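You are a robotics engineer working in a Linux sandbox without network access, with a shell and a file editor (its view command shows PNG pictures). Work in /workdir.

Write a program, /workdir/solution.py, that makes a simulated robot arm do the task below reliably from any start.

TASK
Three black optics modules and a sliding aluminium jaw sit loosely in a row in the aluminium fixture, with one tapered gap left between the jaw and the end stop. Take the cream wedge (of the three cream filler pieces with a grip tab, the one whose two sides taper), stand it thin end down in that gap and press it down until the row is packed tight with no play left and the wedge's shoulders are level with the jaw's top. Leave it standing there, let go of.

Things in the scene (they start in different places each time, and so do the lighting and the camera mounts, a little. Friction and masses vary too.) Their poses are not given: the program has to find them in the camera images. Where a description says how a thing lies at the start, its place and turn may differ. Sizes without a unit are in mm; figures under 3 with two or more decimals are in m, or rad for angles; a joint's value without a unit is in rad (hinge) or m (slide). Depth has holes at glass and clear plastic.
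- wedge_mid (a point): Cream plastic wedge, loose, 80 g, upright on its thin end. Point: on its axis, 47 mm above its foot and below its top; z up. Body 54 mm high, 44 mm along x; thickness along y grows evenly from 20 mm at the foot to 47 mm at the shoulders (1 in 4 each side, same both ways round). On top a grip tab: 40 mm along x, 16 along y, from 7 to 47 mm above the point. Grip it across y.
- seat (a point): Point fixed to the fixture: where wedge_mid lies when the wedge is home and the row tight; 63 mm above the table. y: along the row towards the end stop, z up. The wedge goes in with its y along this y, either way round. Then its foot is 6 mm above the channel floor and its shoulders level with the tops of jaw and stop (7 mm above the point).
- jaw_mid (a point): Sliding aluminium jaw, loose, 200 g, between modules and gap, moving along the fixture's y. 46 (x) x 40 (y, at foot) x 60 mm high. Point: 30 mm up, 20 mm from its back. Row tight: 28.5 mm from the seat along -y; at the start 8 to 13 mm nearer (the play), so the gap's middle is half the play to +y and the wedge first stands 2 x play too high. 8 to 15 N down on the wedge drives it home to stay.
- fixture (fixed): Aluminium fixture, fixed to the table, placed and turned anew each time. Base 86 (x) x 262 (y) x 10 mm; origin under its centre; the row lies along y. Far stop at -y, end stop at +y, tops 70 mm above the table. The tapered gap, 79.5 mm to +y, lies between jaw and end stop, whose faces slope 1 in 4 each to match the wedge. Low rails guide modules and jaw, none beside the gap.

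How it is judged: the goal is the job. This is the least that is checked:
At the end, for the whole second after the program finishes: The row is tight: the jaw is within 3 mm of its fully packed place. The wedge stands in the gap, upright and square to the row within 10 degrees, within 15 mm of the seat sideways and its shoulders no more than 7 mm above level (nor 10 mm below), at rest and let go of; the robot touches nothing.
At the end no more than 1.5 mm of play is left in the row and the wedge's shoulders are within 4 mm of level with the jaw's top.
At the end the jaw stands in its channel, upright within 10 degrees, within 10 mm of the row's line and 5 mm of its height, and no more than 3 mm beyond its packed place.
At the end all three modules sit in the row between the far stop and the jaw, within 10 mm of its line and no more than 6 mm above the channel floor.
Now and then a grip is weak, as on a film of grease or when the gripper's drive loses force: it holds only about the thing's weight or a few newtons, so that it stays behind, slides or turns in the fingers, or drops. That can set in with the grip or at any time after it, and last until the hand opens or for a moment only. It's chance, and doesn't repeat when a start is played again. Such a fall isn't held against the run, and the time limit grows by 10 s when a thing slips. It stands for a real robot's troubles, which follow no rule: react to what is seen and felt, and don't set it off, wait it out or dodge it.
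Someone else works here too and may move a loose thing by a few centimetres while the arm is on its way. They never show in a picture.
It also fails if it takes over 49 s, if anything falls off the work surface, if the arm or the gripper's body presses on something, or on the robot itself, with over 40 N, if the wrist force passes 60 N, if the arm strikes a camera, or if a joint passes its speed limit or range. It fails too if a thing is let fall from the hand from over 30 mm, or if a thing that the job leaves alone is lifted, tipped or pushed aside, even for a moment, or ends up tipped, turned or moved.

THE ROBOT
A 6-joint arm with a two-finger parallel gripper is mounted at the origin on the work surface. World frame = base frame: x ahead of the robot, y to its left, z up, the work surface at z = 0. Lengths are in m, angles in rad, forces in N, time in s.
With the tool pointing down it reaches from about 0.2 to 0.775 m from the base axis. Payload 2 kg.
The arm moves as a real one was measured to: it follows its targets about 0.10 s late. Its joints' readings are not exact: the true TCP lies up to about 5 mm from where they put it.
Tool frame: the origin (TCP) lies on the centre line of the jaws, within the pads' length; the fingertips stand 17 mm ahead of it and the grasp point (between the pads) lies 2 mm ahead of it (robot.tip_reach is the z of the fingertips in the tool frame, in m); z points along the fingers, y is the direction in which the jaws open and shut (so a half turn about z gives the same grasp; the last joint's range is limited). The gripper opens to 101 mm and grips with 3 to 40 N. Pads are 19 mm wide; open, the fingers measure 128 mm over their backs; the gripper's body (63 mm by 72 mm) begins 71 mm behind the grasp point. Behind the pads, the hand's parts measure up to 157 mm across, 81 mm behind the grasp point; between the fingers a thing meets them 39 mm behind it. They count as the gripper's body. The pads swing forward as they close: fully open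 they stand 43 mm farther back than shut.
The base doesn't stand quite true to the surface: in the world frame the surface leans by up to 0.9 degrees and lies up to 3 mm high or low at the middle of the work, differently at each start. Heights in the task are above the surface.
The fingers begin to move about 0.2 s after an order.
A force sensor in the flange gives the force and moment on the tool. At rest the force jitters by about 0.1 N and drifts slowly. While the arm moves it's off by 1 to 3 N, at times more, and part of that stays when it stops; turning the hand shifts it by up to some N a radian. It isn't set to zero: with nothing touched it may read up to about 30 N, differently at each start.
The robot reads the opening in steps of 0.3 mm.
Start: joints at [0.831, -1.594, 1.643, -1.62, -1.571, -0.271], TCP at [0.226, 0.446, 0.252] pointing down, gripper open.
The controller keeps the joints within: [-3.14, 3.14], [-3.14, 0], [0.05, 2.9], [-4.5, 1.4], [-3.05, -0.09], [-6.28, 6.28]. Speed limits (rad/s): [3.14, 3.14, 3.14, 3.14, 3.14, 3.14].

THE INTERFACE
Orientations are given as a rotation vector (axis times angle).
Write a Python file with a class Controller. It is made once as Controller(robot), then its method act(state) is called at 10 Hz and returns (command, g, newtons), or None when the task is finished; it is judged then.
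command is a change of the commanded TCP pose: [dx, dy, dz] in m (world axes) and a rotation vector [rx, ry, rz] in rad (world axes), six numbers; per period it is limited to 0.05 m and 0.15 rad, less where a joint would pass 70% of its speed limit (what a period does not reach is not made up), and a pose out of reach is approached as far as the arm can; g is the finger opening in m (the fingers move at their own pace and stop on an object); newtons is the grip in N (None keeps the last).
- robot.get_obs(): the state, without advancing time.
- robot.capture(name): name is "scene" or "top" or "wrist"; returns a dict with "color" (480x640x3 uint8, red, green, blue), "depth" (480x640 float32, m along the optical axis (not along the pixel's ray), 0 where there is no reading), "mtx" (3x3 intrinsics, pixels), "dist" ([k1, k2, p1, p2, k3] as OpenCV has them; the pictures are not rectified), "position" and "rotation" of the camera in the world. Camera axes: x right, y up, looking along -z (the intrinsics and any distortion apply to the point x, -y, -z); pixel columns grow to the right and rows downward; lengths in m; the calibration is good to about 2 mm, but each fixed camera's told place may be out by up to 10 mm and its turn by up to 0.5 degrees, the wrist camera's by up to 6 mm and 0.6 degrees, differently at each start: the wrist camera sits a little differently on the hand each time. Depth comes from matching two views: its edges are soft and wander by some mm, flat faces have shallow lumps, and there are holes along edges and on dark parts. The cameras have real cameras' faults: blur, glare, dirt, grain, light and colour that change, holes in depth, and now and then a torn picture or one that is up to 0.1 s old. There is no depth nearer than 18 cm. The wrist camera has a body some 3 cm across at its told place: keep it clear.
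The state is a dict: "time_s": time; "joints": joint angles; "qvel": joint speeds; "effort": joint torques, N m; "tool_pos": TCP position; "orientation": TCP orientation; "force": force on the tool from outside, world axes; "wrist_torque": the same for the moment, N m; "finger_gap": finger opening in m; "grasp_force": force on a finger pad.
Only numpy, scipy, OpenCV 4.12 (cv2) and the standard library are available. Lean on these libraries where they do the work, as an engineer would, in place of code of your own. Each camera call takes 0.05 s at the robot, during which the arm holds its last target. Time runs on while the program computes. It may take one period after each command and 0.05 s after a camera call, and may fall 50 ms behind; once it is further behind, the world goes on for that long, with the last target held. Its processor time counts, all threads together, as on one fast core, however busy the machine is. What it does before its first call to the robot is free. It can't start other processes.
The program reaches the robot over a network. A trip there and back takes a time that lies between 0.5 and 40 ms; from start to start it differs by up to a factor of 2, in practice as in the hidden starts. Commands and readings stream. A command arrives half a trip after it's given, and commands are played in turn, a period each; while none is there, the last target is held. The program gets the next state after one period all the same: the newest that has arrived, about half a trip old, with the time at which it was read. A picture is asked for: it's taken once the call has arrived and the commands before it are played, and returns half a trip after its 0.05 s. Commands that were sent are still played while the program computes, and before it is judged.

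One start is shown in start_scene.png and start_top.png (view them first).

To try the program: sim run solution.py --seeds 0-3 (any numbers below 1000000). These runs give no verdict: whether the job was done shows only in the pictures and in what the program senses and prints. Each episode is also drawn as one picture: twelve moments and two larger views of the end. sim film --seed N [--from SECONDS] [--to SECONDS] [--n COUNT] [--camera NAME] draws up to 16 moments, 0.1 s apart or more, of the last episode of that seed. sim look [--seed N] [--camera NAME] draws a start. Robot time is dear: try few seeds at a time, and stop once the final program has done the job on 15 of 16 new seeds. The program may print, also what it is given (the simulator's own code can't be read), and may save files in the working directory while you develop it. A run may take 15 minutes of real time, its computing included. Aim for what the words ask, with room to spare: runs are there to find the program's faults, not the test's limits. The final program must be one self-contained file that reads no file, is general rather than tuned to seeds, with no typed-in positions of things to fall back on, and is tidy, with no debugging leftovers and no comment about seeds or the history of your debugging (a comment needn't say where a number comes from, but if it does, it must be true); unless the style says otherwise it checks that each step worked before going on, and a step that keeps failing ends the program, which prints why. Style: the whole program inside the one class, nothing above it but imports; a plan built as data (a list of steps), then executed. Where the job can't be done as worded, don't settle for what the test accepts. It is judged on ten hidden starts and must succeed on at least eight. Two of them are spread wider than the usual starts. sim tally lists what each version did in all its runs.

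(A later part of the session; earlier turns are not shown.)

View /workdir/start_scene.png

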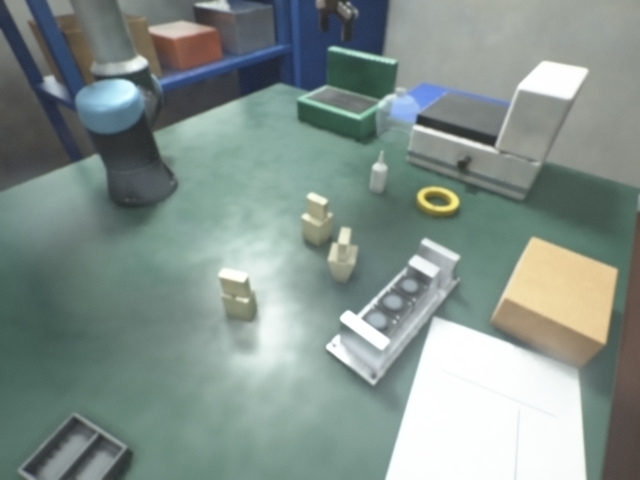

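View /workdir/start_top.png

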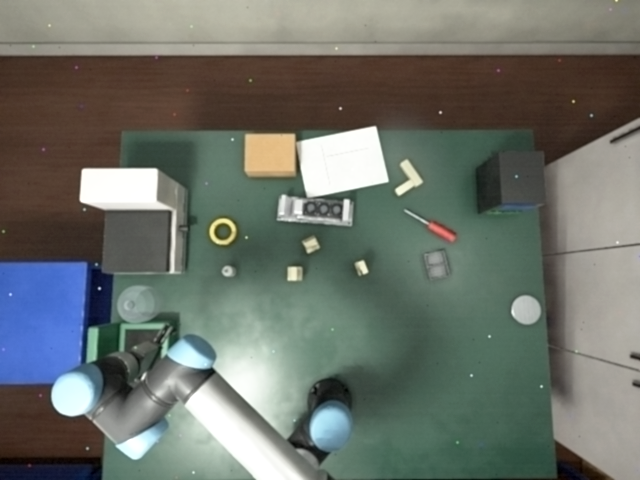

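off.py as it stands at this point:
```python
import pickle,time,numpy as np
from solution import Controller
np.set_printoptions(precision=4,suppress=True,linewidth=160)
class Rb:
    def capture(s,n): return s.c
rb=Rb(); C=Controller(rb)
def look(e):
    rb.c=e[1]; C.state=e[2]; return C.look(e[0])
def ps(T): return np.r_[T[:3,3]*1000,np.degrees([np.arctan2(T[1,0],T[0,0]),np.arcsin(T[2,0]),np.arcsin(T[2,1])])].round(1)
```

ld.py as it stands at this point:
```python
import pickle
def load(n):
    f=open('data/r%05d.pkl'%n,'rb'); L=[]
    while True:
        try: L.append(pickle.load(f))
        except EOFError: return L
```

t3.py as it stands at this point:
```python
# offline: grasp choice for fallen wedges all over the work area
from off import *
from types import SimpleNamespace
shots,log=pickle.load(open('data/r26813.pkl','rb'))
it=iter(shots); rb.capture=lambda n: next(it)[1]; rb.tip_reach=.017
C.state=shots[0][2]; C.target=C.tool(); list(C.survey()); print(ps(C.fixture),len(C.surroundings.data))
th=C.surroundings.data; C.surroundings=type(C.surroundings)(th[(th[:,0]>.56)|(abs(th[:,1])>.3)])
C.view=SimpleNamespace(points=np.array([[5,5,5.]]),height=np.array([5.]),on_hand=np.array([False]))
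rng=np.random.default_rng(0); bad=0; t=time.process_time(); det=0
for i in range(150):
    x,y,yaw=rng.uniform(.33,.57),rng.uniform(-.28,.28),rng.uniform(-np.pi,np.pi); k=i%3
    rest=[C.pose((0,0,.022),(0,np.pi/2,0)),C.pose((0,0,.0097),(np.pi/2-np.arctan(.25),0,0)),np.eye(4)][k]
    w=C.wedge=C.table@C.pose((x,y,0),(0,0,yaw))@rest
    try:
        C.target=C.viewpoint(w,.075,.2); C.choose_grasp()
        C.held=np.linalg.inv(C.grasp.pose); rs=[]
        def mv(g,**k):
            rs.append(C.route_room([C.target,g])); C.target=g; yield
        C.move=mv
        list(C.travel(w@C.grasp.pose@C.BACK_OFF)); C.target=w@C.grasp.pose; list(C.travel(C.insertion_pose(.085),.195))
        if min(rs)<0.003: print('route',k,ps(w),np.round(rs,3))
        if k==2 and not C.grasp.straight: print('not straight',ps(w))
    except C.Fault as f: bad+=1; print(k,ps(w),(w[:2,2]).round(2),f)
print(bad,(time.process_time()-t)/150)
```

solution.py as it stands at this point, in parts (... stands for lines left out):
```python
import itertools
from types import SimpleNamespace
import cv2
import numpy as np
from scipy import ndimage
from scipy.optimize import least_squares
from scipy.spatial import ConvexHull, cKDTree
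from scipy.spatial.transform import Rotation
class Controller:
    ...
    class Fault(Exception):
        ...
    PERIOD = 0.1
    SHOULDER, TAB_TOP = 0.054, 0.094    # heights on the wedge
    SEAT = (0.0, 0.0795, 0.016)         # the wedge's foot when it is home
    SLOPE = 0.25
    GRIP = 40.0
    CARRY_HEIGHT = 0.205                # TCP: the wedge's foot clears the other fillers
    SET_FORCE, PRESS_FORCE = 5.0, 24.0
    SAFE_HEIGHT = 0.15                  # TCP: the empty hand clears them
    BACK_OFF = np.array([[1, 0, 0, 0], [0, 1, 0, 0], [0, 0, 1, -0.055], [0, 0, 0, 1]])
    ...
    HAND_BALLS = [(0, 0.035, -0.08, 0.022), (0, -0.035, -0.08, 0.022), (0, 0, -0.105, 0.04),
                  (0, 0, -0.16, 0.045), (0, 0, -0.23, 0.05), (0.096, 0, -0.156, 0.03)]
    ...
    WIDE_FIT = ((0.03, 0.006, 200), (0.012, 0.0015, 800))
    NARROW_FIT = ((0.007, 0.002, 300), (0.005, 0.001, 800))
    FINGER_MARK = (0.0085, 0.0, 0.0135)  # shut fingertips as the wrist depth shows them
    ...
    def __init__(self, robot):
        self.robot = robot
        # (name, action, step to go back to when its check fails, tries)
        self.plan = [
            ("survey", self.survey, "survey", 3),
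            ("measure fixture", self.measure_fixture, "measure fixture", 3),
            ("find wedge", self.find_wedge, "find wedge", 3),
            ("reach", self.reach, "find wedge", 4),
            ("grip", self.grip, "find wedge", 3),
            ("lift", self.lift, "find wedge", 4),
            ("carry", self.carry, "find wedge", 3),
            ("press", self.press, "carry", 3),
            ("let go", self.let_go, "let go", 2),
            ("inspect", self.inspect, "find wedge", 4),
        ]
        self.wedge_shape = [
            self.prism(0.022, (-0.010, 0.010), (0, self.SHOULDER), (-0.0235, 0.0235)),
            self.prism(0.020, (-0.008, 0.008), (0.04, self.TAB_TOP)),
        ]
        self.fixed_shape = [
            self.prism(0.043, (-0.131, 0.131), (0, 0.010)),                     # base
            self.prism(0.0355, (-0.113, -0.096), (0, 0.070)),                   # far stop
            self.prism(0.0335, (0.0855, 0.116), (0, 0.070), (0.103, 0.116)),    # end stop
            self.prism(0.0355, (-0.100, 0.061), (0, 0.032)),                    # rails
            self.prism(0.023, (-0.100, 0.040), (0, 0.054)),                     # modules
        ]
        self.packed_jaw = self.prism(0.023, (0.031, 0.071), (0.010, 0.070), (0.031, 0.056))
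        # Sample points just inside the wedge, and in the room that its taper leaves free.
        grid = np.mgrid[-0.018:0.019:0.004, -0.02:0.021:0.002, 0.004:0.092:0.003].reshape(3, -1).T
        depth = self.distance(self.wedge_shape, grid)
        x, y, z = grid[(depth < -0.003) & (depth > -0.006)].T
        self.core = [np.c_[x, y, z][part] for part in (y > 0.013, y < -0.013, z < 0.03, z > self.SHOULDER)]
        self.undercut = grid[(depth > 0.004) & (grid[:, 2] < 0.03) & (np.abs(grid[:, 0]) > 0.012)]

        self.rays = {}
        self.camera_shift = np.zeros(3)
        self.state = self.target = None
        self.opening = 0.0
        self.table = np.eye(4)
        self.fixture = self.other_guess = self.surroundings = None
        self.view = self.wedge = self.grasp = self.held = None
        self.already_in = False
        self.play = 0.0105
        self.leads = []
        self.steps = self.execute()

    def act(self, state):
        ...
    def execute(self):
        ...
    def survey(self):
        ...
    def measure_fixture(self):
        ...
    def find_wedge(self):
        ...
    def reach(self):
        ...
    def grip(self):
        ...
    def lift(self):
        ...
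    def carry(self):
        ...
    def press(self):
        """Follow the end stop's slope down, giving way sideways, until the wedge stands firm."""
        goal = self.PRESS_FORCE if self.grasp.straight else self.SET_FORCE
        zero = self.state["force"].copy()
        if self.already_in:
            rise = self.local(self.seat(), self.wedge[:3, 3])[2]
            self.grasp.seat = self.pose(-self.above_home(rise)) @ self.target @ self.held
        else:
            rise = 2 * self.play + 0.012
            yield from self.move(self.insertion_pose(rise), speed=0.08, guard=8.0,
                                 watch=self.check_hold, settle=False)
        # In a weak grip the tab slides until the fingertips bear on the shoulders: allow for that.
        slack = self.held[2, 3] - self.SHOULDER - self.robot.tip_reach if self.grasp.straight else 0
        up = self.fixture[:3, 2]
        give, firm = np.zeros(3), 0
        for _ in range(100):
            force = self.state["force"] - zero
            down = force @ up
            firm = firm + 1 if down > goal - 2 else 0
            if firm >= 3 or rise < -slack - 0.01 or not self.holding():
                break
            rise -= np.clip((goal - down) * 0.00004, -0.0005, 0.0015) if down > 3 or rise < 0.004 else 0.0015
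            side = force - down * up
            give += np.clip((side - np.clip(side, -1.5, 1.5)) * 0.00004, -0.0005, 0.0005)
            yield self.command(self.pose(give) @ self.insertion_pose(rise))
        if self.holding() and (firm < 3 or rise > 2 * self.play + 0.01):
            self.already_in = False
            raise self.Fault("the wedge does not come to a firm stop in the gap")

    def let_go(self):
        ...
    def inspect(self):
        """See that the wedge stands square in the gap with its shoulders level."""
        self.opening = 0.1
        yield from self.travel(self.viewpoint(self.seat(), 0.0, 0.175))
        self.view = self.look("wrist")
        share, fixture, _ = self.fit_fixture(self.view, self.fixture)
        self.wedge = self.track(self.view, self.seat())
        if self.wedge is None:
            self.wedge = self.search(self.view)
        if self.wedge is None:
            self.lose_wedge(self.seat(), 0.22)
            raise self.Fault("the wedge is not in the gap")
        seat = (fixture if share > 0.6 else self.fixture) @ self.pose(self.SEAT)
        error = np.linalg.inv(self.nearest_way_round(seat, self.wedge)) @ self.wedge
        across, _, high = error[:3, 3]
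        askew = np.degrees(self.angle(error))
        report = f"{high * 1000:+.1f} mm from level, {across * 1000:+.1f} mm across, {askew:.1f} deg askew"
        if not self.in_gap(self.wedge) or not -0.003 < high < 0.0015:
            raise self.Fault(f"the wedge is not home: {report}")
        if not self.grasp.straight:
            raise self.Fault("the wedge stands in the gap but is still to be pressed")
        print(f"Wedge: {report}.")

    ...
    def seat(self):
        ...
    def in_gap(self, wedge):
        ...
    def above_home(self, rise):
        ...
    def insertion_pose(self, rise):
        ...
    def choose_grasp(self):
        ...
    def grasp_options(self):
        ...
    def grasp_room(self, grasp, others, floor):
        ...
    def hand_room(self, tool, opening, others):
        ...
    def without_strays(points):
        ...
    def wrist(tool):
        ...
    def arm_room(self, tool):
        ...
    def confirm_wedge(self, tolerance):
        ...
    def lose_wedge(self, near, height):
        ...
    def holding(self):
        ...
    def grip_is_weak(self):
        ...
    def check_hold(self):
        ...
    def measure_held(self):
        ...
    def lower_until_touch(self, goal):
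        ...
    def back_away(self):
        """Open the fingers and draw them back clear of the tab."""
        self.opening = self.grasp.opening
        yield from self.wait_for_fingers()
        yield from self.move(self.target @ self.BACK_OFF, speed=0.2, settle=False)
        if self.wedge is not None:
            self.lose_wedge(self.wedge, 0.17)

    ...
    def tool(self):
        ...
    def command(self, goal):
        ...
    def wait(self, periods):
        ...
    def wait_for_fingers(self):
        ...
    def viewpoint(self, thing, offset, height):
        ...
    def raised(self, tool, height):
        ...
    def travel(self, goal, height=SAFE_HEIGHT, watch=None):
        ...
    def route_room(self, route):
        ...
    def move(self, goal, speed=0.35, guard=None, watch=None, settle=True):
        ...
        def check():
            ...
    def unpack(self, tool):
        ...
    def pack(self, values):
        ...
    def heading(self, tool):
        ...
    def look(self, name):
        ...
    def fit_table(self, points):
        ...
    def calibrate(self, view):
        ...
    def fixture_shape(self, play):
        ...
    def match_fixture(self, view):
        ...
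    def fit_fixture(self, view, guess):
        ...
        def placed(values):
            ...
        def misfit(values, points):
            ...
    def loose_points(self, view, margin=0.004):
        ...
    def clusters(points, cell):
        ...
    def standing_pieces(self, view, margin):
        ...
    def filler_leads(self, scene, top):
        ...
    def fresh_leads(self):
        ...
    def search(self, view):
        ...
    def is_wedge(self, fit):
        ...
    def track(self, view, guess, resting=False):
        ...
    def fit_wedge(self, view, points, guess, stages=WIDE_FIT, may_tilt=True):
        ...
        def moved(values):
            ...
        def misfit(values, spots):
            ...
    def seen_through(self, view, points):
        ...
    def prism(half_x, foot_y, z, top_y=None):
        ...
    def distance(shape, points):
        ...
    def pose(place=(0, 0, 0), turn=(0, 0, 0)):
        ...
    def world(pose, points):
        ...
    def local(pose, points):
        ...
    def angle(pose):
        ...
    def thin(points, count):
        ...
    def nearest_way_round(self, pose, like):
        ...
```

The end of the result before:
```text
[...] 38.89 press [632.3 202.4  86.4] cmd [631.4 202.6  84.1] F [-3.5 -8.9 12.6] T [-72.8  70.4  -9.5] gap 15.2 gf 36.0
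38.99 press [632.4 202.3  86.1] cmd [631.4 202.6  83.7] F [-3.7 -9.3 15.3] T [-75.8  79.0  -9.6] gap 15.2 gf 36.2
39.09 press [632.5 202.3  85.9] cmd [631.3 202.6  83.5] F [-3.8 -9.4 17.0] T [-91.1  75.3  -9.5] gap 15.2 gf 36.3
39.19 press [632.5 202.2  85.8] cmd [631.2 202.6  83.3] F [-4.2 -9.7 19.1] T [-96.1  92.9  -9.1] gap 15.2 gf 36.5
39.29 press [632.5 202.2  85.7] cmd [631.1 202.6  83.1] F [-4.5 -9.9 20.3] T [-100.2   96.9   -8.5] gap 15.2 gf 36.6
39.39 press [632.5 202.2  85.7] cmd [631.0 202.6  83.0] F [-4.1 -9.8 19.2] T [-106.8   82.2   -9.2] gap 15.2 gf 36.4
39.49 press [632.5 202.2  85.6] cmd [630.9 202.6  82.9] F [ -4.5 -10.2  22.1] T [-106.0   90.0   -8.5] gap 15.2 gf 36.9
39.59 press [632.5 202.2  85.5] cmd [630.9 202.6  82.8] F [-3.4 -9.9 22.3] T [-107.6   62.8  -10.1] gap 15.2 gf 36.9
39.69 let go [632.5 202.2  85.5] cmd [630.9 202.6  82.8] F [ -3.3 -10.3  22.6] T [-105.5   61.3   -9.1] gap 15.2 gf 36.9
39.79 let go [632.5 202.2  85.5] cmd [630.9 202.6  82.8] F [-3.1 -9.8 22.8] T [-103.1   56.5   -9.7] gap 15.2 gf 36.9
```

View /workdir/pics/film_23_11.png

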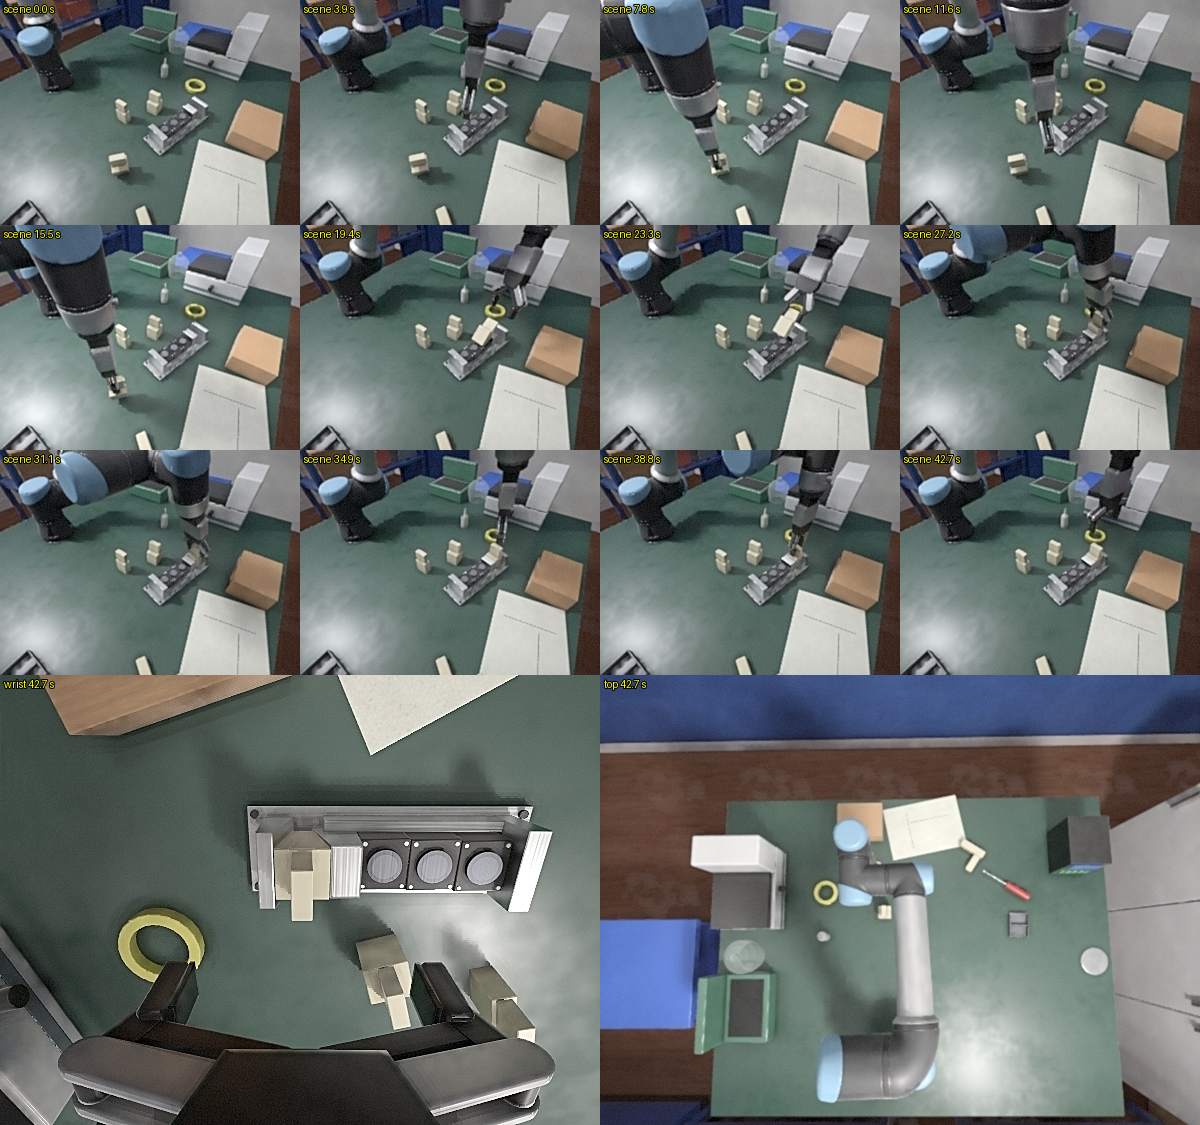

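```bash
cd /workdir; python3 - <<'E'
s=open('solution.py').read()
def rep(a,b,n=1):
    global s
    assert s.count(a)>=1,a
    s=s.replace(a,b)
def between(a,b,new):
    global s
    i=s.index(a); j=s.index(b,i); s=s[:i]+new+s[j:]
between("        # In a weak grip the tab","        up = self.fixture",'''        if self.grasp.straight:
            # In a weak grip the tab slides until the fingertips bear on the shoulders: allow for that.
            lowest = self.SHOULDER + self.robot.tip_reach - self.held[2, 3] - 0.01
        else:
            lowest = 2 * self.play - 0.004
''')
rep("rise < -slack - 0.01","rise < lowest")
rep('''        if self.holding() and (firm < 3 or rise > 2 * self.play + 0.01):
''','''        self.pressed = self.grasp.straight and firm >= 3
        if self.holding() and (rise > 2 * self.play + 0.01 or (self.grasp.straight and not self.pressed)):
''')
rep('''        if not self.grasp.straight:
            raise self.Fault("the wedge stands''','''        if not self.pressed:
            raise self.Fault("the wedge stands''')
rep("        self.already_in = False\n        self.play","        self.already_in = self.pressed = False\n        self.play")
rep('''until the wedge stands firm."""''','''until the wedge stands firm.

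        Held at a slant, the wedge is only stood in the gap.
        """''')
open('solution.py','w').write(s)
E
cat solution.py; awk 'length>120' solution.py
```

```text
import itertools
from types import SimpleNamespace

import cv2
import numpy as np
from scipy import ndimage
from scipy.optimize import least_squares
from scipy.spatial import ConvexHull, cKDTree
from scipy.spatial.transform import Rotation


class Controller:
    """Stands the wedge in the fixture's gap and presses it home.

    Poses are 4x4 matrices, lengths are in m. The wedge's frame lies at the
    middle of its foot, the fixture's under the middle of its base. Things are
    found by fitting their shapes to the depth pictures.
    """

    class Fault(Exception):
        """A step's check did not pass."""

    PERIOD = 0.1
    SHOULDER, TAB_TOP = 0.054, 0.094    # heights on the wedge
    SEAT = (0.0, 0.0795, 0.016)         # the wedge's foot when it is home
    SLOPE = 0.25
    GRIP = 40.0
    CARRY_HEIGHT = 0.205                # TCP: the wedge's foot clears the other fillers
    SET_FORCE, PRESS_FORCE = 5.0, 24.0
    SAFE_HEIGHT = 0.15                  # TCP: the empty hand clears them
    BACK_OFF = np.array([[1, 0, 0, 0], [0, 1, 0, 0], [0, 0, 1, -0.055], [0, 0, 0, 1]])
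    # Knuckles, body and wrist camera as (x, y, z, radius) in the tool frame.
    HAND_BALLS = [(0, 0.035, -0.08, 0.022), (0, -0.035, -0.08, 0.022), (0, 0, -0.105, 0.04),
                  (0, 0, -0.16, 0.045), (0, 0, -0.23, 0.05), (0.096, 0, -0.156, 0.03)]
    # Stages of a fit: (points within this of the shape, scale of the robust loss, how many points).
    WIDE_FIT = ((0.03, 0.006, 200), (0.012, 0.0015, 800))
    NARROW_FIT = ((0.007, 0.002, 300), (0.005, 0.001, 800))
    FINGER_MARK = (0.0085, 0.0, 0.0135)  # shut fingertips as the wrist depth shows them

    # ------------------------------------------------------------------ plan

    def __init__(self, robot):
        self.robot = robot
        # (name, action, step to go back to when its check fails, tries)
        self.plan = [
            ("survey", self.survey, "survey", 3),
            ("measure fixture", self.measure_fixture, "measure fixture", 3),
            ("find wedge", self.find_wedge, "find wedge", 3),
            ("reach", self.reach, "find wedge", 4),
            ("grip", self.grip, "find wedge", 3),
            ("lift", self.lift, "find wedge", 4),
            ("carry", self.carry, "find wedge", 3),
            ("press", self.press, "carry", 3),
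            ("let go", self.let_go, "let go", 2),
            ("inspect", self.inspect, "find wedge", 4),
        ]
        self.wedge_shape = [
            self.prism(0.022, (-0.010, 0.010), (0, self.SHOULDER), (-0.0235, 0.0235)),
            self.prism(0.020, (-0.008, 0.008), (0.04, self.TAB_TOP)),
        ]
        self.fixed_shape = [
            self.prism(0.043, (-0.131, 0.131), (0, 0.010)),                     # base
            self.prism(0.0355, (-0.113, -0.096), (0, 0.070)),                   # far stop
            self.prism(0.0335, (0.0855, 0.116), (0, 0.070), (0.103, 0.116)),    # end stop
            self.prism(0.0355, (-0.100, 0.061), (0, 0.032)),                    # rails
            self.prism(0.023, (-0.100, 0.040), (0, 0.054)),                     # modules
        ]
        self.packed_jaw = self.prism(0.023, (0.031, 0.071), (0.010, 0.070), (0.031, 0.056))
        # Sample points just inside the wedge, and in the room that its taper leaves free.
        grid = np.mgrid[-0.018:0.019:0.004, -0.02:0.021:0.002, 0.004:0.092:0.003].reshape(3, -1).T
        depth = self.distance(self.wedge_shape, grid)
        x, y, z = grid[(depth < -0.003) & (depth > -0.006)].T
        self.core = [np.c_[x, y, z][part] for part in (y > 0.013, y < -0.013, z < 0.03, z > self.SHOULDER)]
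        self.undercut = grid[(depth > 0.004) & (grid[:, 2] < 0.03) & (np.abs(grid[:, 0]) > 0.012)]

        self.rays = {}
        self.camera_shift = np.zeros(3)
        self.state = self.target = None
        self.opening = 0.0
        self.table = np.eye(4)
        self.fixture = self.other_guess = self.surroundings = None
        self.view = self.wedge = self.grasp = self.held = None
        self.already_in = self.pressed = False
        self.play = 0.0105
        self.leads = []
        self.steps = self.execute()

    def act(self, state):
        self.state = state
        return next(self.steps, None)

    def execute(self):
        self.target = self.tool()
        names = [step[0] for step in self.plan]
        failures = dict.fromkeys(names, 0)
        index = 0
        while index < len(self.plan):
            name, action, go_back_to, tries = self.plan[index]
            try:
                yield from action()
                index += 1
            except self.Fault as fault:
                failures[name] += 1
                print(f"{self.state['time_s']:.1f} s, {name}: {fault}")
                if failures[name] >= tries:
                    print(f"Giving up: '{name}' failed {tries} times.")
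                    return
                index = names.index(go_back_to)
        print(f"{self.state['time_s']:.1f} s: the wedge is home.")

    # ----------------------------------------------------------------- steps

    def survey(self):
        """Find the fixture and the fillers roughly with the fixed cameras."""
        yield from self.wait(1)
        top, scene = self.look("top"), self.look("scene")
        matches = sorted((self.match_fixture(view) for view in (top, scene)), key=lambda match: match[0])
        if matches[0][0] > 0.4:
            raise self.Fault("the fixture is not in sight")
        self.fixture, self.other_guess = (pose for _, pose in matches)
        self.leads = self.filler_leads(scene, top)
        if not self.leads:
            raise self.Fault("no filler piece in sight")
        # What the arm has to keep clear of: things on the table, less the arm itself, and the camera.
        things = top.points[(top.height > 0.03) & (top.height < 0.45)]
        arm = cKDTree(np.linspace((0, 0), self.target[:2, 3], 10))
        things = things[arm.query(things[:, :2])[0] > 0.2]
        camera = scene.camera[:3, 3] + list(itertools.product((-0.035, 0, 0.035), repeat=3))
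        self.surroundings = cKDTree(np.vstack([self.without_strays(things), camera]))

    def measure_fixture(self):
        """Calibrate the wrist camera on the shut fingers; measure the fixture and the play."""
        self.opening = 0.0
        yield from self.travel(self.viewpoint(self.seat(), -0.015, 0.165))
        if not any(self.calibrate(self.look("wrist")) for _ in range(3)):
            print("The fingertips do not show: going on with the wrist camera's told place.")
        view, guess = self.look("wrist"), self.fixture
        fits = [self.fit_fixture(view, guess @ self.pose(turn=(0, 0, yaw))) for yaw in (0, np.pi)]
        share, fixture, play = max(fits, key=lambda fit: fit[0])
        if share < 0.8:
            self.fixture, self.other_guess = self.other_guess, guess
            raise self.Fault(f"the fixture's shape fits only {share:.0%} of what is seen")
        self.fixture, self.play = fixture, np.clip(play, 0.006, 0.016)
        if guess[:3, 1] @ fixture[:3, 1] < 0:
            raise self.Fault("the gap is at the other end")

    def find_wedge(self):
        """Look at each likely place from close by until the tapered piece is seen."""
        self.opening = 0.1
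        if self.wedge is not None:
            return
        while self.leads:
            lead, height = self.leads.pop(0)
            yield from self.travel(self.viewpoint(lead, 0.075, height))
            for _ in range(2):
                self.view = self.look("wrist")
                self.wedge = self.search(self.view)
                if self.wedge is not None:
                    if self.grasp is None:      # the wedge itself is nothing to keep clear of
                        things = self.surroundings.data
                        self.surroundings = cKDTree(things[np.hypot(*(things[:, :2] - self.wedge[:2, 3]).T) > 0.06])
                    return
        self.leads = self.fresh_leads()
        raise self.Fault("the wedge is not where it was expected")

    def reach(self):
        """Put the open fingers round the tab, checking on the way that it is still there."""
        self.choose_grasp()
        self.opening = self.grasp.opening
        yield from self.travel(self.wedge @ self.grasp.pose @ self.BACK_OFF)
        self.confirm_wedge(0.015)
        yield from self.move(self.wedge @ self.grasp.pose @ self.BACK_OFF, settle=False)
        try:
            yield from self.move(self.wedge @ self.grasp.pose, speed=0.1, guard=10.0)
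            self.confirm_wedge(0.005)
        except self.Fault:
            yield from self.back_away()
            raise

    def grip(self):
        """Shut the fingers and check that they stop on the tab."""
        self.opening = 0.0
        yield from self.wait_for_fingers()
        self.held = np.linalg.inv(self.grasp.pose)
        self.already_in = self.grasp.straight and self.in_gap(self.wedge)
        if not self.holding() or self.grip_is_weak():
            gap, force = self.state["finger_gap"], self.state["grasp_force"]
            yield from self.back_away()
            raise self.Fault(f"the fingers stopped at {gap * 1000:.0f} mm with {force:.0f} N")

    def lift(self):
        """Raise the wedge a little and see that it comes along; if not, set it back."""
        if self.already_in:
            return
        start, before = self.target, self.held
        yield from self.move(self.pose((0, 0, 0.015)) @ start, speed=0.1)
        seen = self.measure_held()
        slide = self.target[:3, :3] @ (self.held - before)[:3, 3]
        slipped = slide[2] < -0.003 or np.linalg.norm(slide) > 0.01 or (self.grasp.straight and not seen)
        if slipped or not self.holding() or self.grip_is_weak():
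            yield from self.lower_until_touch(start)
            yield from self.back_away()
            raise self.Fault("the grip does not hold the wedge")

    def carry(self):
        """Bring the wedge over the gap and line it up by how it really sits in the hand."""
        self.check_hold()
        if self.already_in:
            return
        yield from self.travel(self.insertion_pose(0.085), self.CARRY_HEIGHT, self.check_hold)
        self.measure_held()
        yield from self.move(self.insertion_pose(0.07), speed=0.1, watch=self.check_hold)

    def press(self):
        """Follow the end stop's slope down, giving way sideways, until the wedge stands firm.

        Held at a slant, the wedge is only stood in the gap.
        """
        goal = self.PRESS_FORCE if self.grasp.straight else self.SET_FORCE
        zero = self.state["force"].copy()
        if self.already_in:
            rise = self.local(self.seat(), self.wedge[:3, 3])[2]
            self.grasp.seat = self.pose(-self.above_home(rise)) @ self.target @ self.held
        else:
            rise = 2 * self.play + 0.012
            yield from self.move(self.insertion_pose(rise), speed=0.08, guard=8.0,
                                 watch=self.check_hold, settle=False)
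        if self.grasp.straight:
            # In a weak grip the tab slides until the fingertips bear on the shoulders: allow for that.
            lowest = self.SHOULDER + self.robot.tip_reach - self.held[2, 3] - 0.01
        else:
            lowest = 2 * self.play - 0.004
        up = self.fixture[:3, 2]
        give, firm = np.zeros(3), 0
        for _ in range(100):
            force = self.state["force"] - zero
            down = force @ up
            firm = firm + 1 if down > goal - 2 else 0
            if firm >= 3 or rise < lowest or not self.holding():
                break
            rise -= np.clip((goal - down) * 0.00004, -0.0005, 0.0015) if down > 3 or rise < 0.004 else 0.0015
            side = force - down * up
            give += np.clip((side - np.clip(side, -1.5, 1.5)) * 0.00004, -0.0005, 0.0005)
            yield self.command(self.pose(give) @ self.insertion_pose(rise))
        self.pressed = self.grasp.straight and firm >= 3
        if self.holding() and (rise > 2 * self.play + 0.01 or (self.grasp.straight and not self.pressed)):
            self.already_in = False
            raise self.Fault("the wedge does not come to a firm stop in the gap")

    def let_go(self):
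        yield from self.back_away()
        if self.state["finger_gap"] < self.grasp.width + 0.008:
            raise self.Fault("the fingers did not open")

    def inspect(self):
        """See that the wedge stands square in the gap with its shoulders level."""
        self.opening = 0.1
        yield from self.travel(self.viewpoint(self.seat(), 0.0, 0.175))
        self.view = self.look("wrist")
        share, fixture, _ = self.fit_fixture(self.view, self.fixture)
        self.wedge = self.track(self.view, self.seat())
        if self.wedge is None:
            self.wedge = self.search(self.view)
        if self.wedge is None:
            self.lose_wedge(self.seat(), 0.22)
            raise self.Fault("the wedge is not in the gap")
        seat = (fixture if share > 0.6 else self.fixture) @ self.pose(self.SEAT)
        error = np.linalg.inv(self.nearest_way_round(seat, self.wedge)) @ self.wedge
        across, _, high = error[:3, 3]
        askew = np.degrees(self.angle(error))
        report = f"{high * 1000:+.1f} mm from level, {across * 1000:+.1f} mm across, {askew:.1f} deg askew"
        if not self.in_gap(self.wedge) or not -0.003 < high < 0.0015:
            raise self.Fault(f"the wedge is not home: {report}")
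        if not self.pressed:
            raise self.Fault("the wedge stands in the gap but is still to be pressed")
        print(f"Wedge: {report}.")

    # ------------------------------------------------------ handling the wedge

    def seat(self):
        return self.fixture @ self.pose(self.SEAT)

    def in_gap(self, wedge):
        """Whether the wedge stands in the gap well enough to be pressed as it is."""
        error = np.linalg.inv(self.nearest_way_round(self.seat(), wedge)) @ wedge
        return bool(np.all(np.abs(error[:3, 3]) < (0.007, 0.012, 0.04)) and self.angle(error) < 0.08)

    def above_home(self, rise):
        """The shift from home of a wedge that stands this much too high in the middle of the gap."""
        return self.fixture[:3, :3] @ (0, self.SLOPE * np.clip(rise, 0, 2 * self.play), rise)

    def insertion_pose(self, rise):
        """The tool pose that holds the wedge this far above home."""
        return self.pose(self.above_home(rise)) @ self.grasp.seat @ np.linalg.inv(self.held)

    def choose_grasp(self):
        """Choose how to hold the tab, and which way round the wedge goes in.

        A standing wedge is gripped straight from above. A fallen one is gripped
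        at a slant, so that the hand can stand it in the gap for a straight grip.
        """
        others = self.loose_points(self.view, 0.008)[0][::4]
        others = others[self.distance(self.wedge_shape, self.local(self.wedge, others)) > 0.009]
        others = cKDTree(self.without_strays(others))
        chosen, most_room = None, -0.002
< truncated lines 306-566 >
...od = depth > 0
        if name != "top":
            # Soft depth edges trail points through the air: drop the steepest slopes.
            filled = np.where(good, depth, cv2.medianBlur(depth, 3))
            slope = np.hypot(cv2.Sobel(filled, -1, 1, 0), cv2.Sobel(filled, -1, 0, 1)) / 8
            good &= slope * matrix[0, 0] < 5 * depth
        points = self.world(camera, self.rays[name][good] * depth[good, None])
        table = self.table = self.fit_table(points[::40])
        height = (points - table[:3, 3]) @ table[:3, 2]
        points, height = points[height > 0.006], height[height > 0.006]
        x, y, z = self.local(tool, points).T
        beside = np.abs(y) - self.state["finger_gap"] / 2
        on_hand = (z < -0.03) | ((np.abs(x) < 0.014) & (beside > -0.002) & (beside < 0.018) & (z < 0.019))
        return SimpleNamespace(points=points, height=height, on_hand=on_hand & (np.hypot(x, y) < 0.09),
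                               table=table, tool=tool, camera=camera, depth=depth, matrix=matrix,
                               distortion=distortion)

    def fit_table(self, points):
        reach = np.hypot(points[:, 0], points[:, 1])
        points = points[(np.abs(points[:, 2]) < 0.04) & (reach < 0.85)]
        if len(points) < 300:
            return self.table
        design = np.c_[points[:, :2], np.ones(len(points))]
        plane = np.array([0, 0, np.median(points[:, 2])])
        for band in (0.015, 0.008, 0.005, 0.003):
            near = np.abs(design @ plane - points[:, 2]) < band
            plane = np.linalg.lstsq(design[near], points[near, 2], rcond=None)[0]
        return self.pose((0, 0, plane[2]), (plane[1], -plane[0], 0))

    def calibrate(self, view):
        """Shift the wrist camera so that it sees the shut fingertips where they are, if it sees them."""
        tips = self.local(view.tool, view.points)
        tips = tips[np.all(np.abs(tips - self.FINGER_MARK) < (0.012, 0.026, 0.018), axis=1)]
        if len(tips) < 60:
            return False
        face = np.median(tips[:, 0])
        tips = tips[np.abs(tips[:, 0] - face) < 0.0015]
        if len(tips) < 60:
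            return False
        left, right = np.percentile(tips[:, 1], (3, 97))
        if not 0.019 < right - left < 0.026:
            return False
        seen = (face, (left + right) / 2, np.percentile(tips[:, 2], 97))
        self.camera_shift = np.clip(self.camera_shift + self.FINGER_MARK - seen, -0.009, 0.009)
        return True

    def fixture_shape(self, play):
        jaw = self.packed_jaw.copy()
        jaw[:, 3] -= jaw[:, 1] * play
        return self.fixed_shape + [jaw]

    def match_fixture(self, view):
        """Slide the fixture's relief, at every heading, over a height map. Returns (misfit, pose)."""
        cell, half = 0.005, 110
        middle = view.table @ self.pose((0.45, 0, 0))
        spots = self.local(middle, view.points)
        spots = spots[np.all(np.abs(spots[:, :2]) < half * cell, axis=1)]
        relief = np.zeros((2 * half + 1,) * 2, np.float32)
        np.maximum.at(relief, tuple((spots[:, :2] / cell + half).round().astype(int).T), spots[:, 2])
        relief = cv2.morphologyEx(np.minimum(relief, 0.12), cv2.MORPH_CLOSE, np.ones((3, 3)))
        grid = np.mgrid[-10:11, -28:29, 0:15].transpose(1, 2, 3, 0) * cell
        solid = self.distance(self.fixture_shape(self.play), grid.reshape(-1, 3)) < 0.001
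        model = (solid.reshape(grid.shape[:3]) * grid[..., 2]).max(axis=2).astype(np.float32)
        best = (np.inf,)
        for degrees in range(0, 360, 5):
            turned = cv2.warpAffine(relief, cv2.getRotationMatrix2D((half, half), -degrees, 1), relief.shape)
            least, _, (column, row), _ = cv2.minMaxLoc(cv2.matchTemplate(turned, model, cv2.TM_SQDIFF))
            best = min(best, (least, degrees, (row + 10 - half) * cell, (column + 28 - half) * cell))
        least, degrees, x, y = best
        pose = middle @ self.pose(turn=(0, 0, np.radians(degrees))) @ self.pose((x, y, 0))
        return least / (model ** 2).sum(), pose

    def fit_fixture(self, view, guess):
        """Fit the fixture on the table, and its jaw. Returns (share of points explained, pose, play)."""
        flat = np.linalg.inv(view.table) @ guess
        values = np.array([flat[0, 3], flat[1, 3], 0, np.arctan2(flat[1, 0], flat[0, 0]), self.play])
        points = self.local(view.table, view.points[~view.on_hand][::7])

        def placed(values):
            return self.pose(values[:3], (0, 0, values[3]))

        def misfit(values, points):
            return self.distance(self.fixture_shape(values[4]), self.local(placed(values), points))

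        for margin, scale, count in ((0.03, 0.006, 500), (0.01, 0.0015, 2000)):
            box = np.abs(self.local(placed(values), points)) < (0.043 + margin, 0.131 + margin, 0.08)
            near = self.thin(points[box.all(axis=1)], count)
            if len(near) < 100:
                return 0.0, guess, self.play
            values = least_squares(misfit, values, args=(near,), loss="cauchy", f_scale=scale,
                                   x_scale=(1, 1, 1, 10, 1), ftol=1e-3, max_nfev=20).x
        return np.mean(np.abs(misfit(values, near)) < 0.0025), view.table @ placed(values), values[4]

    def loose_points(self, view, margin=0.004):
        """The points, and their heights, that are neither hand nor fixture."""
        keep = ~view.on_hand & (view.height < 0.25)
        spots = self.local(self.fixture, view.points)
        near = keep & np.all(np.abs(spots) < (0.07, 0.16, 0.09), axis=1)
        shape = self.fixture_shape(self.play) + [self.packed_jaw]
        keep[near] = self.distance(shape, spots[near]) > margin
        return view.points[keep], view.height[keep]

    @staticmethod
    def clusters(points, cell):
        """Index arrays of the groups of points, in front of the robot, that touch when seen from above."""
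        index = np.flatnonzero((np.hypot(points[:, 0], points[:, 1]) < 0.85) & (points[:, 0] > 0.15))
        if not len(index):
            return []
        cells = ((points[index, :2] + 0.85) / cell).astype(int)
        occupied = np.zeros(cells.max(axis=0) + 1, bool)
        occupied[tuple(cells.T)] = True
        labels = ndimage.label(occupied, np.ones((3, 3)))[0][tuple(cells.T)]
        return [index[group] for group, in ndimage.value_indices(labels).values()]

    def standing_pieces(self, view, margin):
        """Rough poses of the things that end on top in something like a grip tab."""
        points, height = self.loose_points(view, margin)
        points, height = points[height > 0.076], height[height > 0.076]
        poses = []
        for group in self.clusters(points, 0.006):
            top = np.percentile(height[group], 90)
            tab = self.local(view.table, points[group[height[group] > top - 0.015]])
            centre, sides, degrees = cv2.minAreaRect(tab[:, :2].astype(np.float32))
            if len(tab) >= 8 and 0.022 < max(sides) < 0.06 and min(sides) < 0.035 and top < 0.15:
                yaw = np.radians(degrees + (90 if sides[0] < sides[1] else 0))
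                poses.append(view.table @ self.pose((*centre, top - self.TAB_TOP), (0, 0, yaw)))
        return poses

    def filler_leads(self, scene, top):
        """Places to look for a standing wedge, the best fitting and nearest to the fixture first."""
        ranked = []
        for guess in self.standing_pieces(scene, 0.02):
            fit = self.fit_wedge(scene, self.loose_points(scene, 0.02)[0], guess, may_tilt=False)
            ranked.append((fit.taper + fit.share - 3 * fit.hollow, fit.pose if fit.share > 0.6 else guess))
        for guess in self.standing_pieces(top, 0.02):
            if all(np.linalg.norm((guess - pose)[:2, 3]) > 0.04 for _, pose in ranked):
                ranked.append((0.9, guess))
        ranked.sort(key=lambda lead: np.linalg.norm((lead[1] - self.fixture)[:2, 3]) - lead[0])
        return [(pose, 0.165) for _, pose in ranked if abs(self.local(top.table, pose[:3, 3])[2]) < 0.025]

    def fresh_leads(self):
        """Ask the fixed cameras again; failing that, look round the fixture."""
        scene = self.look("scene")
        wedge = self.search(scene)
        if wedge is not None:
            return [(wedge, 0.2)]
        round_fixture = [self.pose((x, y, 0)) @ self.fixture for x, y in ((0, 0), (-0.2, -0.15), (-0.2, 0.1))]
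        return [(pose, 0.26) for pose in round_fixture]

    def search(self, view):
        """The wedge's pose, standing or fallen, anywhere in the picture; or None."""
        points, height = self.loose_points(view)
        for guess in self.standing_pieces(view, 0.004):
            on_table = abs(self.local(view.table, guess[:3, 3])[2]) < 0.006
            fit = self.fit_wedge(view, points, guess, may_tilt=not on_table)
            if self.is_wedge(fit):
                return fit.pose
            if on_table:
                apart = np.linalg.norm(points[:, :2] - guess[:2, 3], axis=1) > 0.036
                points, height = points[apart], height[apart]
        points, height = points[height > 0.012], height[height > 0.012]
        rests = ((0, np.pi / 2, 0), (np.pi / 2 - np.arctan(self.SLOPE), 0, 0))   # on an end, on a side
        for group in self.clusters(points, 0.004):
            blob = self.local(view.table, points[group])
            top = np.percentile(blob[:, 2], 97)
            centre, sides, degrees = cv2.minAreaRect(blob[:, :2].astype(np.float32))
            if len(blob) < 100 or not (0.035 < top < 0.14 and 0.055 < max(sides) < 0.13):
                continue
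            fits = []
            for rest, quarter in itertools.product(rests, range(4)):
                guess = (view.table @ self.pose((*centre, top - 0.022), (0, 0, np.radians(degrees + 90 * quarter)))
                         @ self.pose(turn=rest) @ self.pose((0, 0, -self.TAB_TOP / 2)))
                fits.append(self.fit_wedge(view, points[group], guess))
            fit = max(fits, key=lambda fit: fit.share - 3 * fit.hollow)
            if self.is_wedge(fit):
                return fit.pose
        return None

    def is_wedge(self, fit):
        """The poorer the fit, the more taper must show. In the fixture it is hidden, but nothing else goes there."""
        x, y, _ = self.local(self.fixture, self.world(fit.pose, np.array([0, 0, self.TAB_TOP / 2])))
        return fit.matches and (fit.taper > 1.15 - fit.share or (abs(x) < 0.045 and abs(y) < 0.13))

    def track(self, view, guess, resting=False):
        """The wedge's pose near a guess, or None. The narrow fit is not misled by close neighbours."""
        points = self.loose_points(view)[0]
        attempts = [(guess, self.NARROW_FIT, not resting), (guess, self.WIDE_FIT, True)]
        if not resting:     # it may have slid or turned in the fingers
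            for turn, slide in itertools.product((0, 0.35, -0.35), (0.012, 0.024, 0.002)):
                start = guess @ self.pose((0, 0, 0.075), (0, turn, 0)) @ self.pose((0, 0, -0.075 - slide))
                attempts.append((start, self.WIDE_FIT, True))
        for attempt in attempts:
            fit = self.fit_wedge(view, points, *attempt)
            if fit.matches:
                return fit.pose
        return None

    def fit_wedge(self, view, points, guess, stages=WIDE_FIT, may_tilt=True):
        """Fit the wedge's shape to the points near a guess, and rate the fit.

        share: of the points round it, those on its surface; hollow: of its inside, what the
        camera sees through; taper: the same for the room beside its foot, solid in a block.
        """
        middle = self.pose((0, 0, self.TAB_TOP / 2))
        points = self.thin(points[np.linalg.norm(points - (guess @ middle)[:3, 3], axis=1) < 0.09], 3000)
        pose = guess
        axes = np.eye(3) if may_tilt else (view.table[:3, 2] @ guess[:3, :3])[None]

        def moved(values):
            return middle @ self.pose(values[:3], 30 * values[3:] @ axes) @ self.pose(-middle[:3, 3])

        def misfit(values, spots):
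            return np.r_[self.distance(self.wedge_shape, self.local(moved(values), spots)), 0.05 * values]

        for margin, scale, count in stages:
            near = points[self.distance(self.wedge_shape, self.local(pose, points)) < margin]
            if len(near) < 60:
                return SimpleNamespace(pose=guess, share=0.0, hollow=1.0, taper=0.0, matches=False)
            spots = self.local(pose, self.thin(near, count))
            pose = pose @ moved(least_squares(misfit, np.zeros(3 + len(axes)), args=(spots,), loss="cauchy",
                                              f_scale=scale, x_scale=0.01, ftol=1e-3, max_nfev=15).x)
        share = np.mean(np.abs(self.distance(self.wedge_shape, self.local(pose, near))) < 0.003)
        hollow = max(self.seen_through(view, self.world(pose, part)) for part in self.core)
        taper = self.seen_through(view, self.world(pose, self.undercut))
        return SimpleNamespace(pose=pose, share=share, hollow=hollow, taper=taper,
                               matches=share > 0.8 and hollow < 0.15)

    def seen_through(self, view, points):
        """The share of these points that the camera looks past, so that they must be empty."""
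        spots = self.local(view.camera, points)
        pixels = cv2.projectPoints(spots, np.zeros(3), np.zeros(3), view.matrix, view.distortion)[0][:, 0]
        depth = ndimage.map_coordinates(view.depth, pixels.T[::-1], order=0)
        return np.mean(depth > spots[:, 2] + 0.001)

    # -------------------------------------------------------------- geometry

    @staticmethod
    def prism(half_x, foot_y, z, top_y=None):
        """The planes of a block whose extent along y may differ between foot and top."""
        corners = [(x, y, level) for x in (-half_x, half_x)
                   for level, extent in zip(z, (foot_y, top_y or foot_y)) for y in extent]
        return np.unique(ConvexHull(corners).equations.round(9), axis=0)

    @staticmethod
    def distance(shape, points):
        """Signed distance from a shape made of convex parts, negative inside."""
        return np.min([(part[:, :3] @ points.T + part[:, 3:]).max(axis=0) for part in shape], axis=0)

    @staticmethod
    def pose(place=(0, 0, 0), turn=(0, 0, 0)):
        matrix = np.eye(4)
        matrix[:3, :3] = cv2.Rodrigues(np.array(turn, float))[0]
        matrix[:3, 3] = place
        return matrix

    @staticmethod
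    def world(pose, points):
        return points @ pose[:3, :3].T + pose[:3, 3]

    @staticmethod
    def local(pose, points):
        return (points - pose[:3, 3]) @ pose[:3, :3]

    @staticmethod
    def angle(pose):
        return Rotation.from_matrix(pose[:3, :3]).magnitude()

    @staticmethod
    def thin(points, count):
        return points[::len(points) // count + 1]

    def nearest_way_round(self, pose, like):
        return pose if pose[:3, 0] @ like[:3, 0] > 0 else pose @ self.pose(turn=(0, 0, np.pi))
```

```bash
cd /workdir; python3 - <<'E'
s=open('solution.py').read()
def rep(a,b,n=1):
    global s
    assert s.count(a)>=1,a
    s=s.replace(a,b)
def between(a,b,new):
    global s
    i=s.index(a); j=s.index(b,i); s=s[:i]+new+s[j:]
between("    def fresh_leads","    def search",'''    def fresh_leads(self):
        """Ask the scene camera again; failing that, look from higher up where things were seen before."""
        wedge = self.search(self.look("scene"))
        if wedge is not None:
            return [(wedge, 0.2)]
        return [(pose, 0.25) for pose in (*self.fillers[:3], self.fixture)]

''')
rep('''        self.leads = self.filler_leads(scene, top)
        if not self.leads:
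            raise self.Fault("no filler piece in sight")
''','''        self.fillers = self.rank_fillers(scene, top)
        if not self.fillers:
            raise self.Fault("no filler piece in sight")
        self.leads = [(pose, 0.165) for pose in self.fillers]
''')
rep("def filler_leads","def rank_fillers")
rep("return [(pose, 0.165) for _, pose in ranked if","return [pose for _, pose in ranked if")
rep("        self.leads = []\n","        self.fillers = []\n        self.leads = []     # where to look for the wedge: (pose, height to look from)\n")
between("    def let_go","    def inspect",'''    def let_go(self):
        """Open the fingers and, once they are clear of the tab, draw back."""
        self.opening = self.grasp.opening
        yield from self.wait_for_fingers()
        if self.state["finger_gap"] < self.grasp.width + 0.008:
            raise self.Fault("the fingers did not open")
        yield from self.move(self.target @ self.BACK_OFF, speed=0.2, settle=False)

''')
rep('''        """Open the fingers and draw them back clear of the tab."""
        self.opening = self.grasp.opening
        yield from self.wait_for_fingers()
        yield from self.move(self.target @ self.BACK_OFF, speed=0.2, settle=False)
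''','''        """Give up a grasp, so that the wedge is looked for anew."""
        yield from self.let_go()
''')
rep('''    CARRY_HEIGHT = 0.205                # TCP: the wedge's foot clears the other fillers
    SET_FORCE, PRESS_FORCE = 5.0, 24.0
''','''    SET_FORCE, PRESS_FORCE = 5.0, 24.0
    CARRY_HEIGHT = 0.205                # TCP: the wedge's foot clears the other fillers
''')
rep("    GRIP = 40.0\n","    GRIP = 40.0                         # forces in N\n")
rep("        self.view = self.wedge = self.grasp = self.held = None\n","        self.view = self.wedge = self.grasp = None\n        self.held = None    # the wedge's pose in the tool frame\n")
open('solution.py','w').write(s)
E
cat > t3.py <<'E'
from off import *
from ld import load
from types import SimpleNamespace
shots=[e[1:] for e in load(18121) if e[0]=='shot']
it=iter(shots); rb.capture=lambda n: next(it)[1]; rb.tip_reach=.017
C.state=shots[0][2]; C.target=home=C.tool(); list(C.survey())
th=C.surroundings.data; C.surroundings=type(C.surroundings)(th[(th[:,0]>.75)|(abs(th[:,1])>.36)|(th[:,2]>.3)])
C.view=SimpleNamespace(points=np.array([[5,5,.1]]),height=np.array([.1]),on_hand=np.array([False]))
rng=np.random.default_rng(0); bad=n=0
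def mv(g,**k):
    rs.append(C.route_room([C.target,g])); C.target=g; yield
C.move=mv
for i in range(200):
    C.fixture=C.table@C.pose((rng.uniform(.48,.73),rng.uniform(-.2,.2),0),(0,0,rng.uniform(-.7,.7)))
    w=C.wedge=C.table@C.pose((rng.uniform(.3,.6),rng.uniform(-.33,.3),0),(0,0,rng.uniform(-3.14,3.14)))
    if (abs(C.local(C.fixture,w[:3,3]))[:2]<(.1,.19)).all(): continue
    n+=1; rs=[]; C.target=home
    try:
        list(C.travel(C.viewpoint(C.seat(),-.015,.165))); list(C.travel(C.viewpoint(w,.075,.165))); C.choose_grasp()
        C.held=np.linalg.inv(C.grasp.pose)
        list(C.travel(w@C.grasp.pose@C.BACK_OFF)); C.target=w@C.grasp.pose; list(C.travel(C.insertion_pose(.085),.205)); C.viewpoint(C.seat(),0,.175)
        if min(rs)<0 or not C.grasp.straight: print('route',ps(w)[:2],ps(C.seat())[:2],C.grasp.straight,np.round(rs,3))
    except C.Fault as f: bad+=1; print(ps(w)[:2],ps(C.seat())[:2],f)
print(bad,n)
E
OMP_NUM_THREADS=1 python3 t3.py
```

```text
route [308.3  89.5] [ 763.  -122.6] False [0.027 0.094 0.32  0.376 0.383 0.108 0.109]
0 158
```

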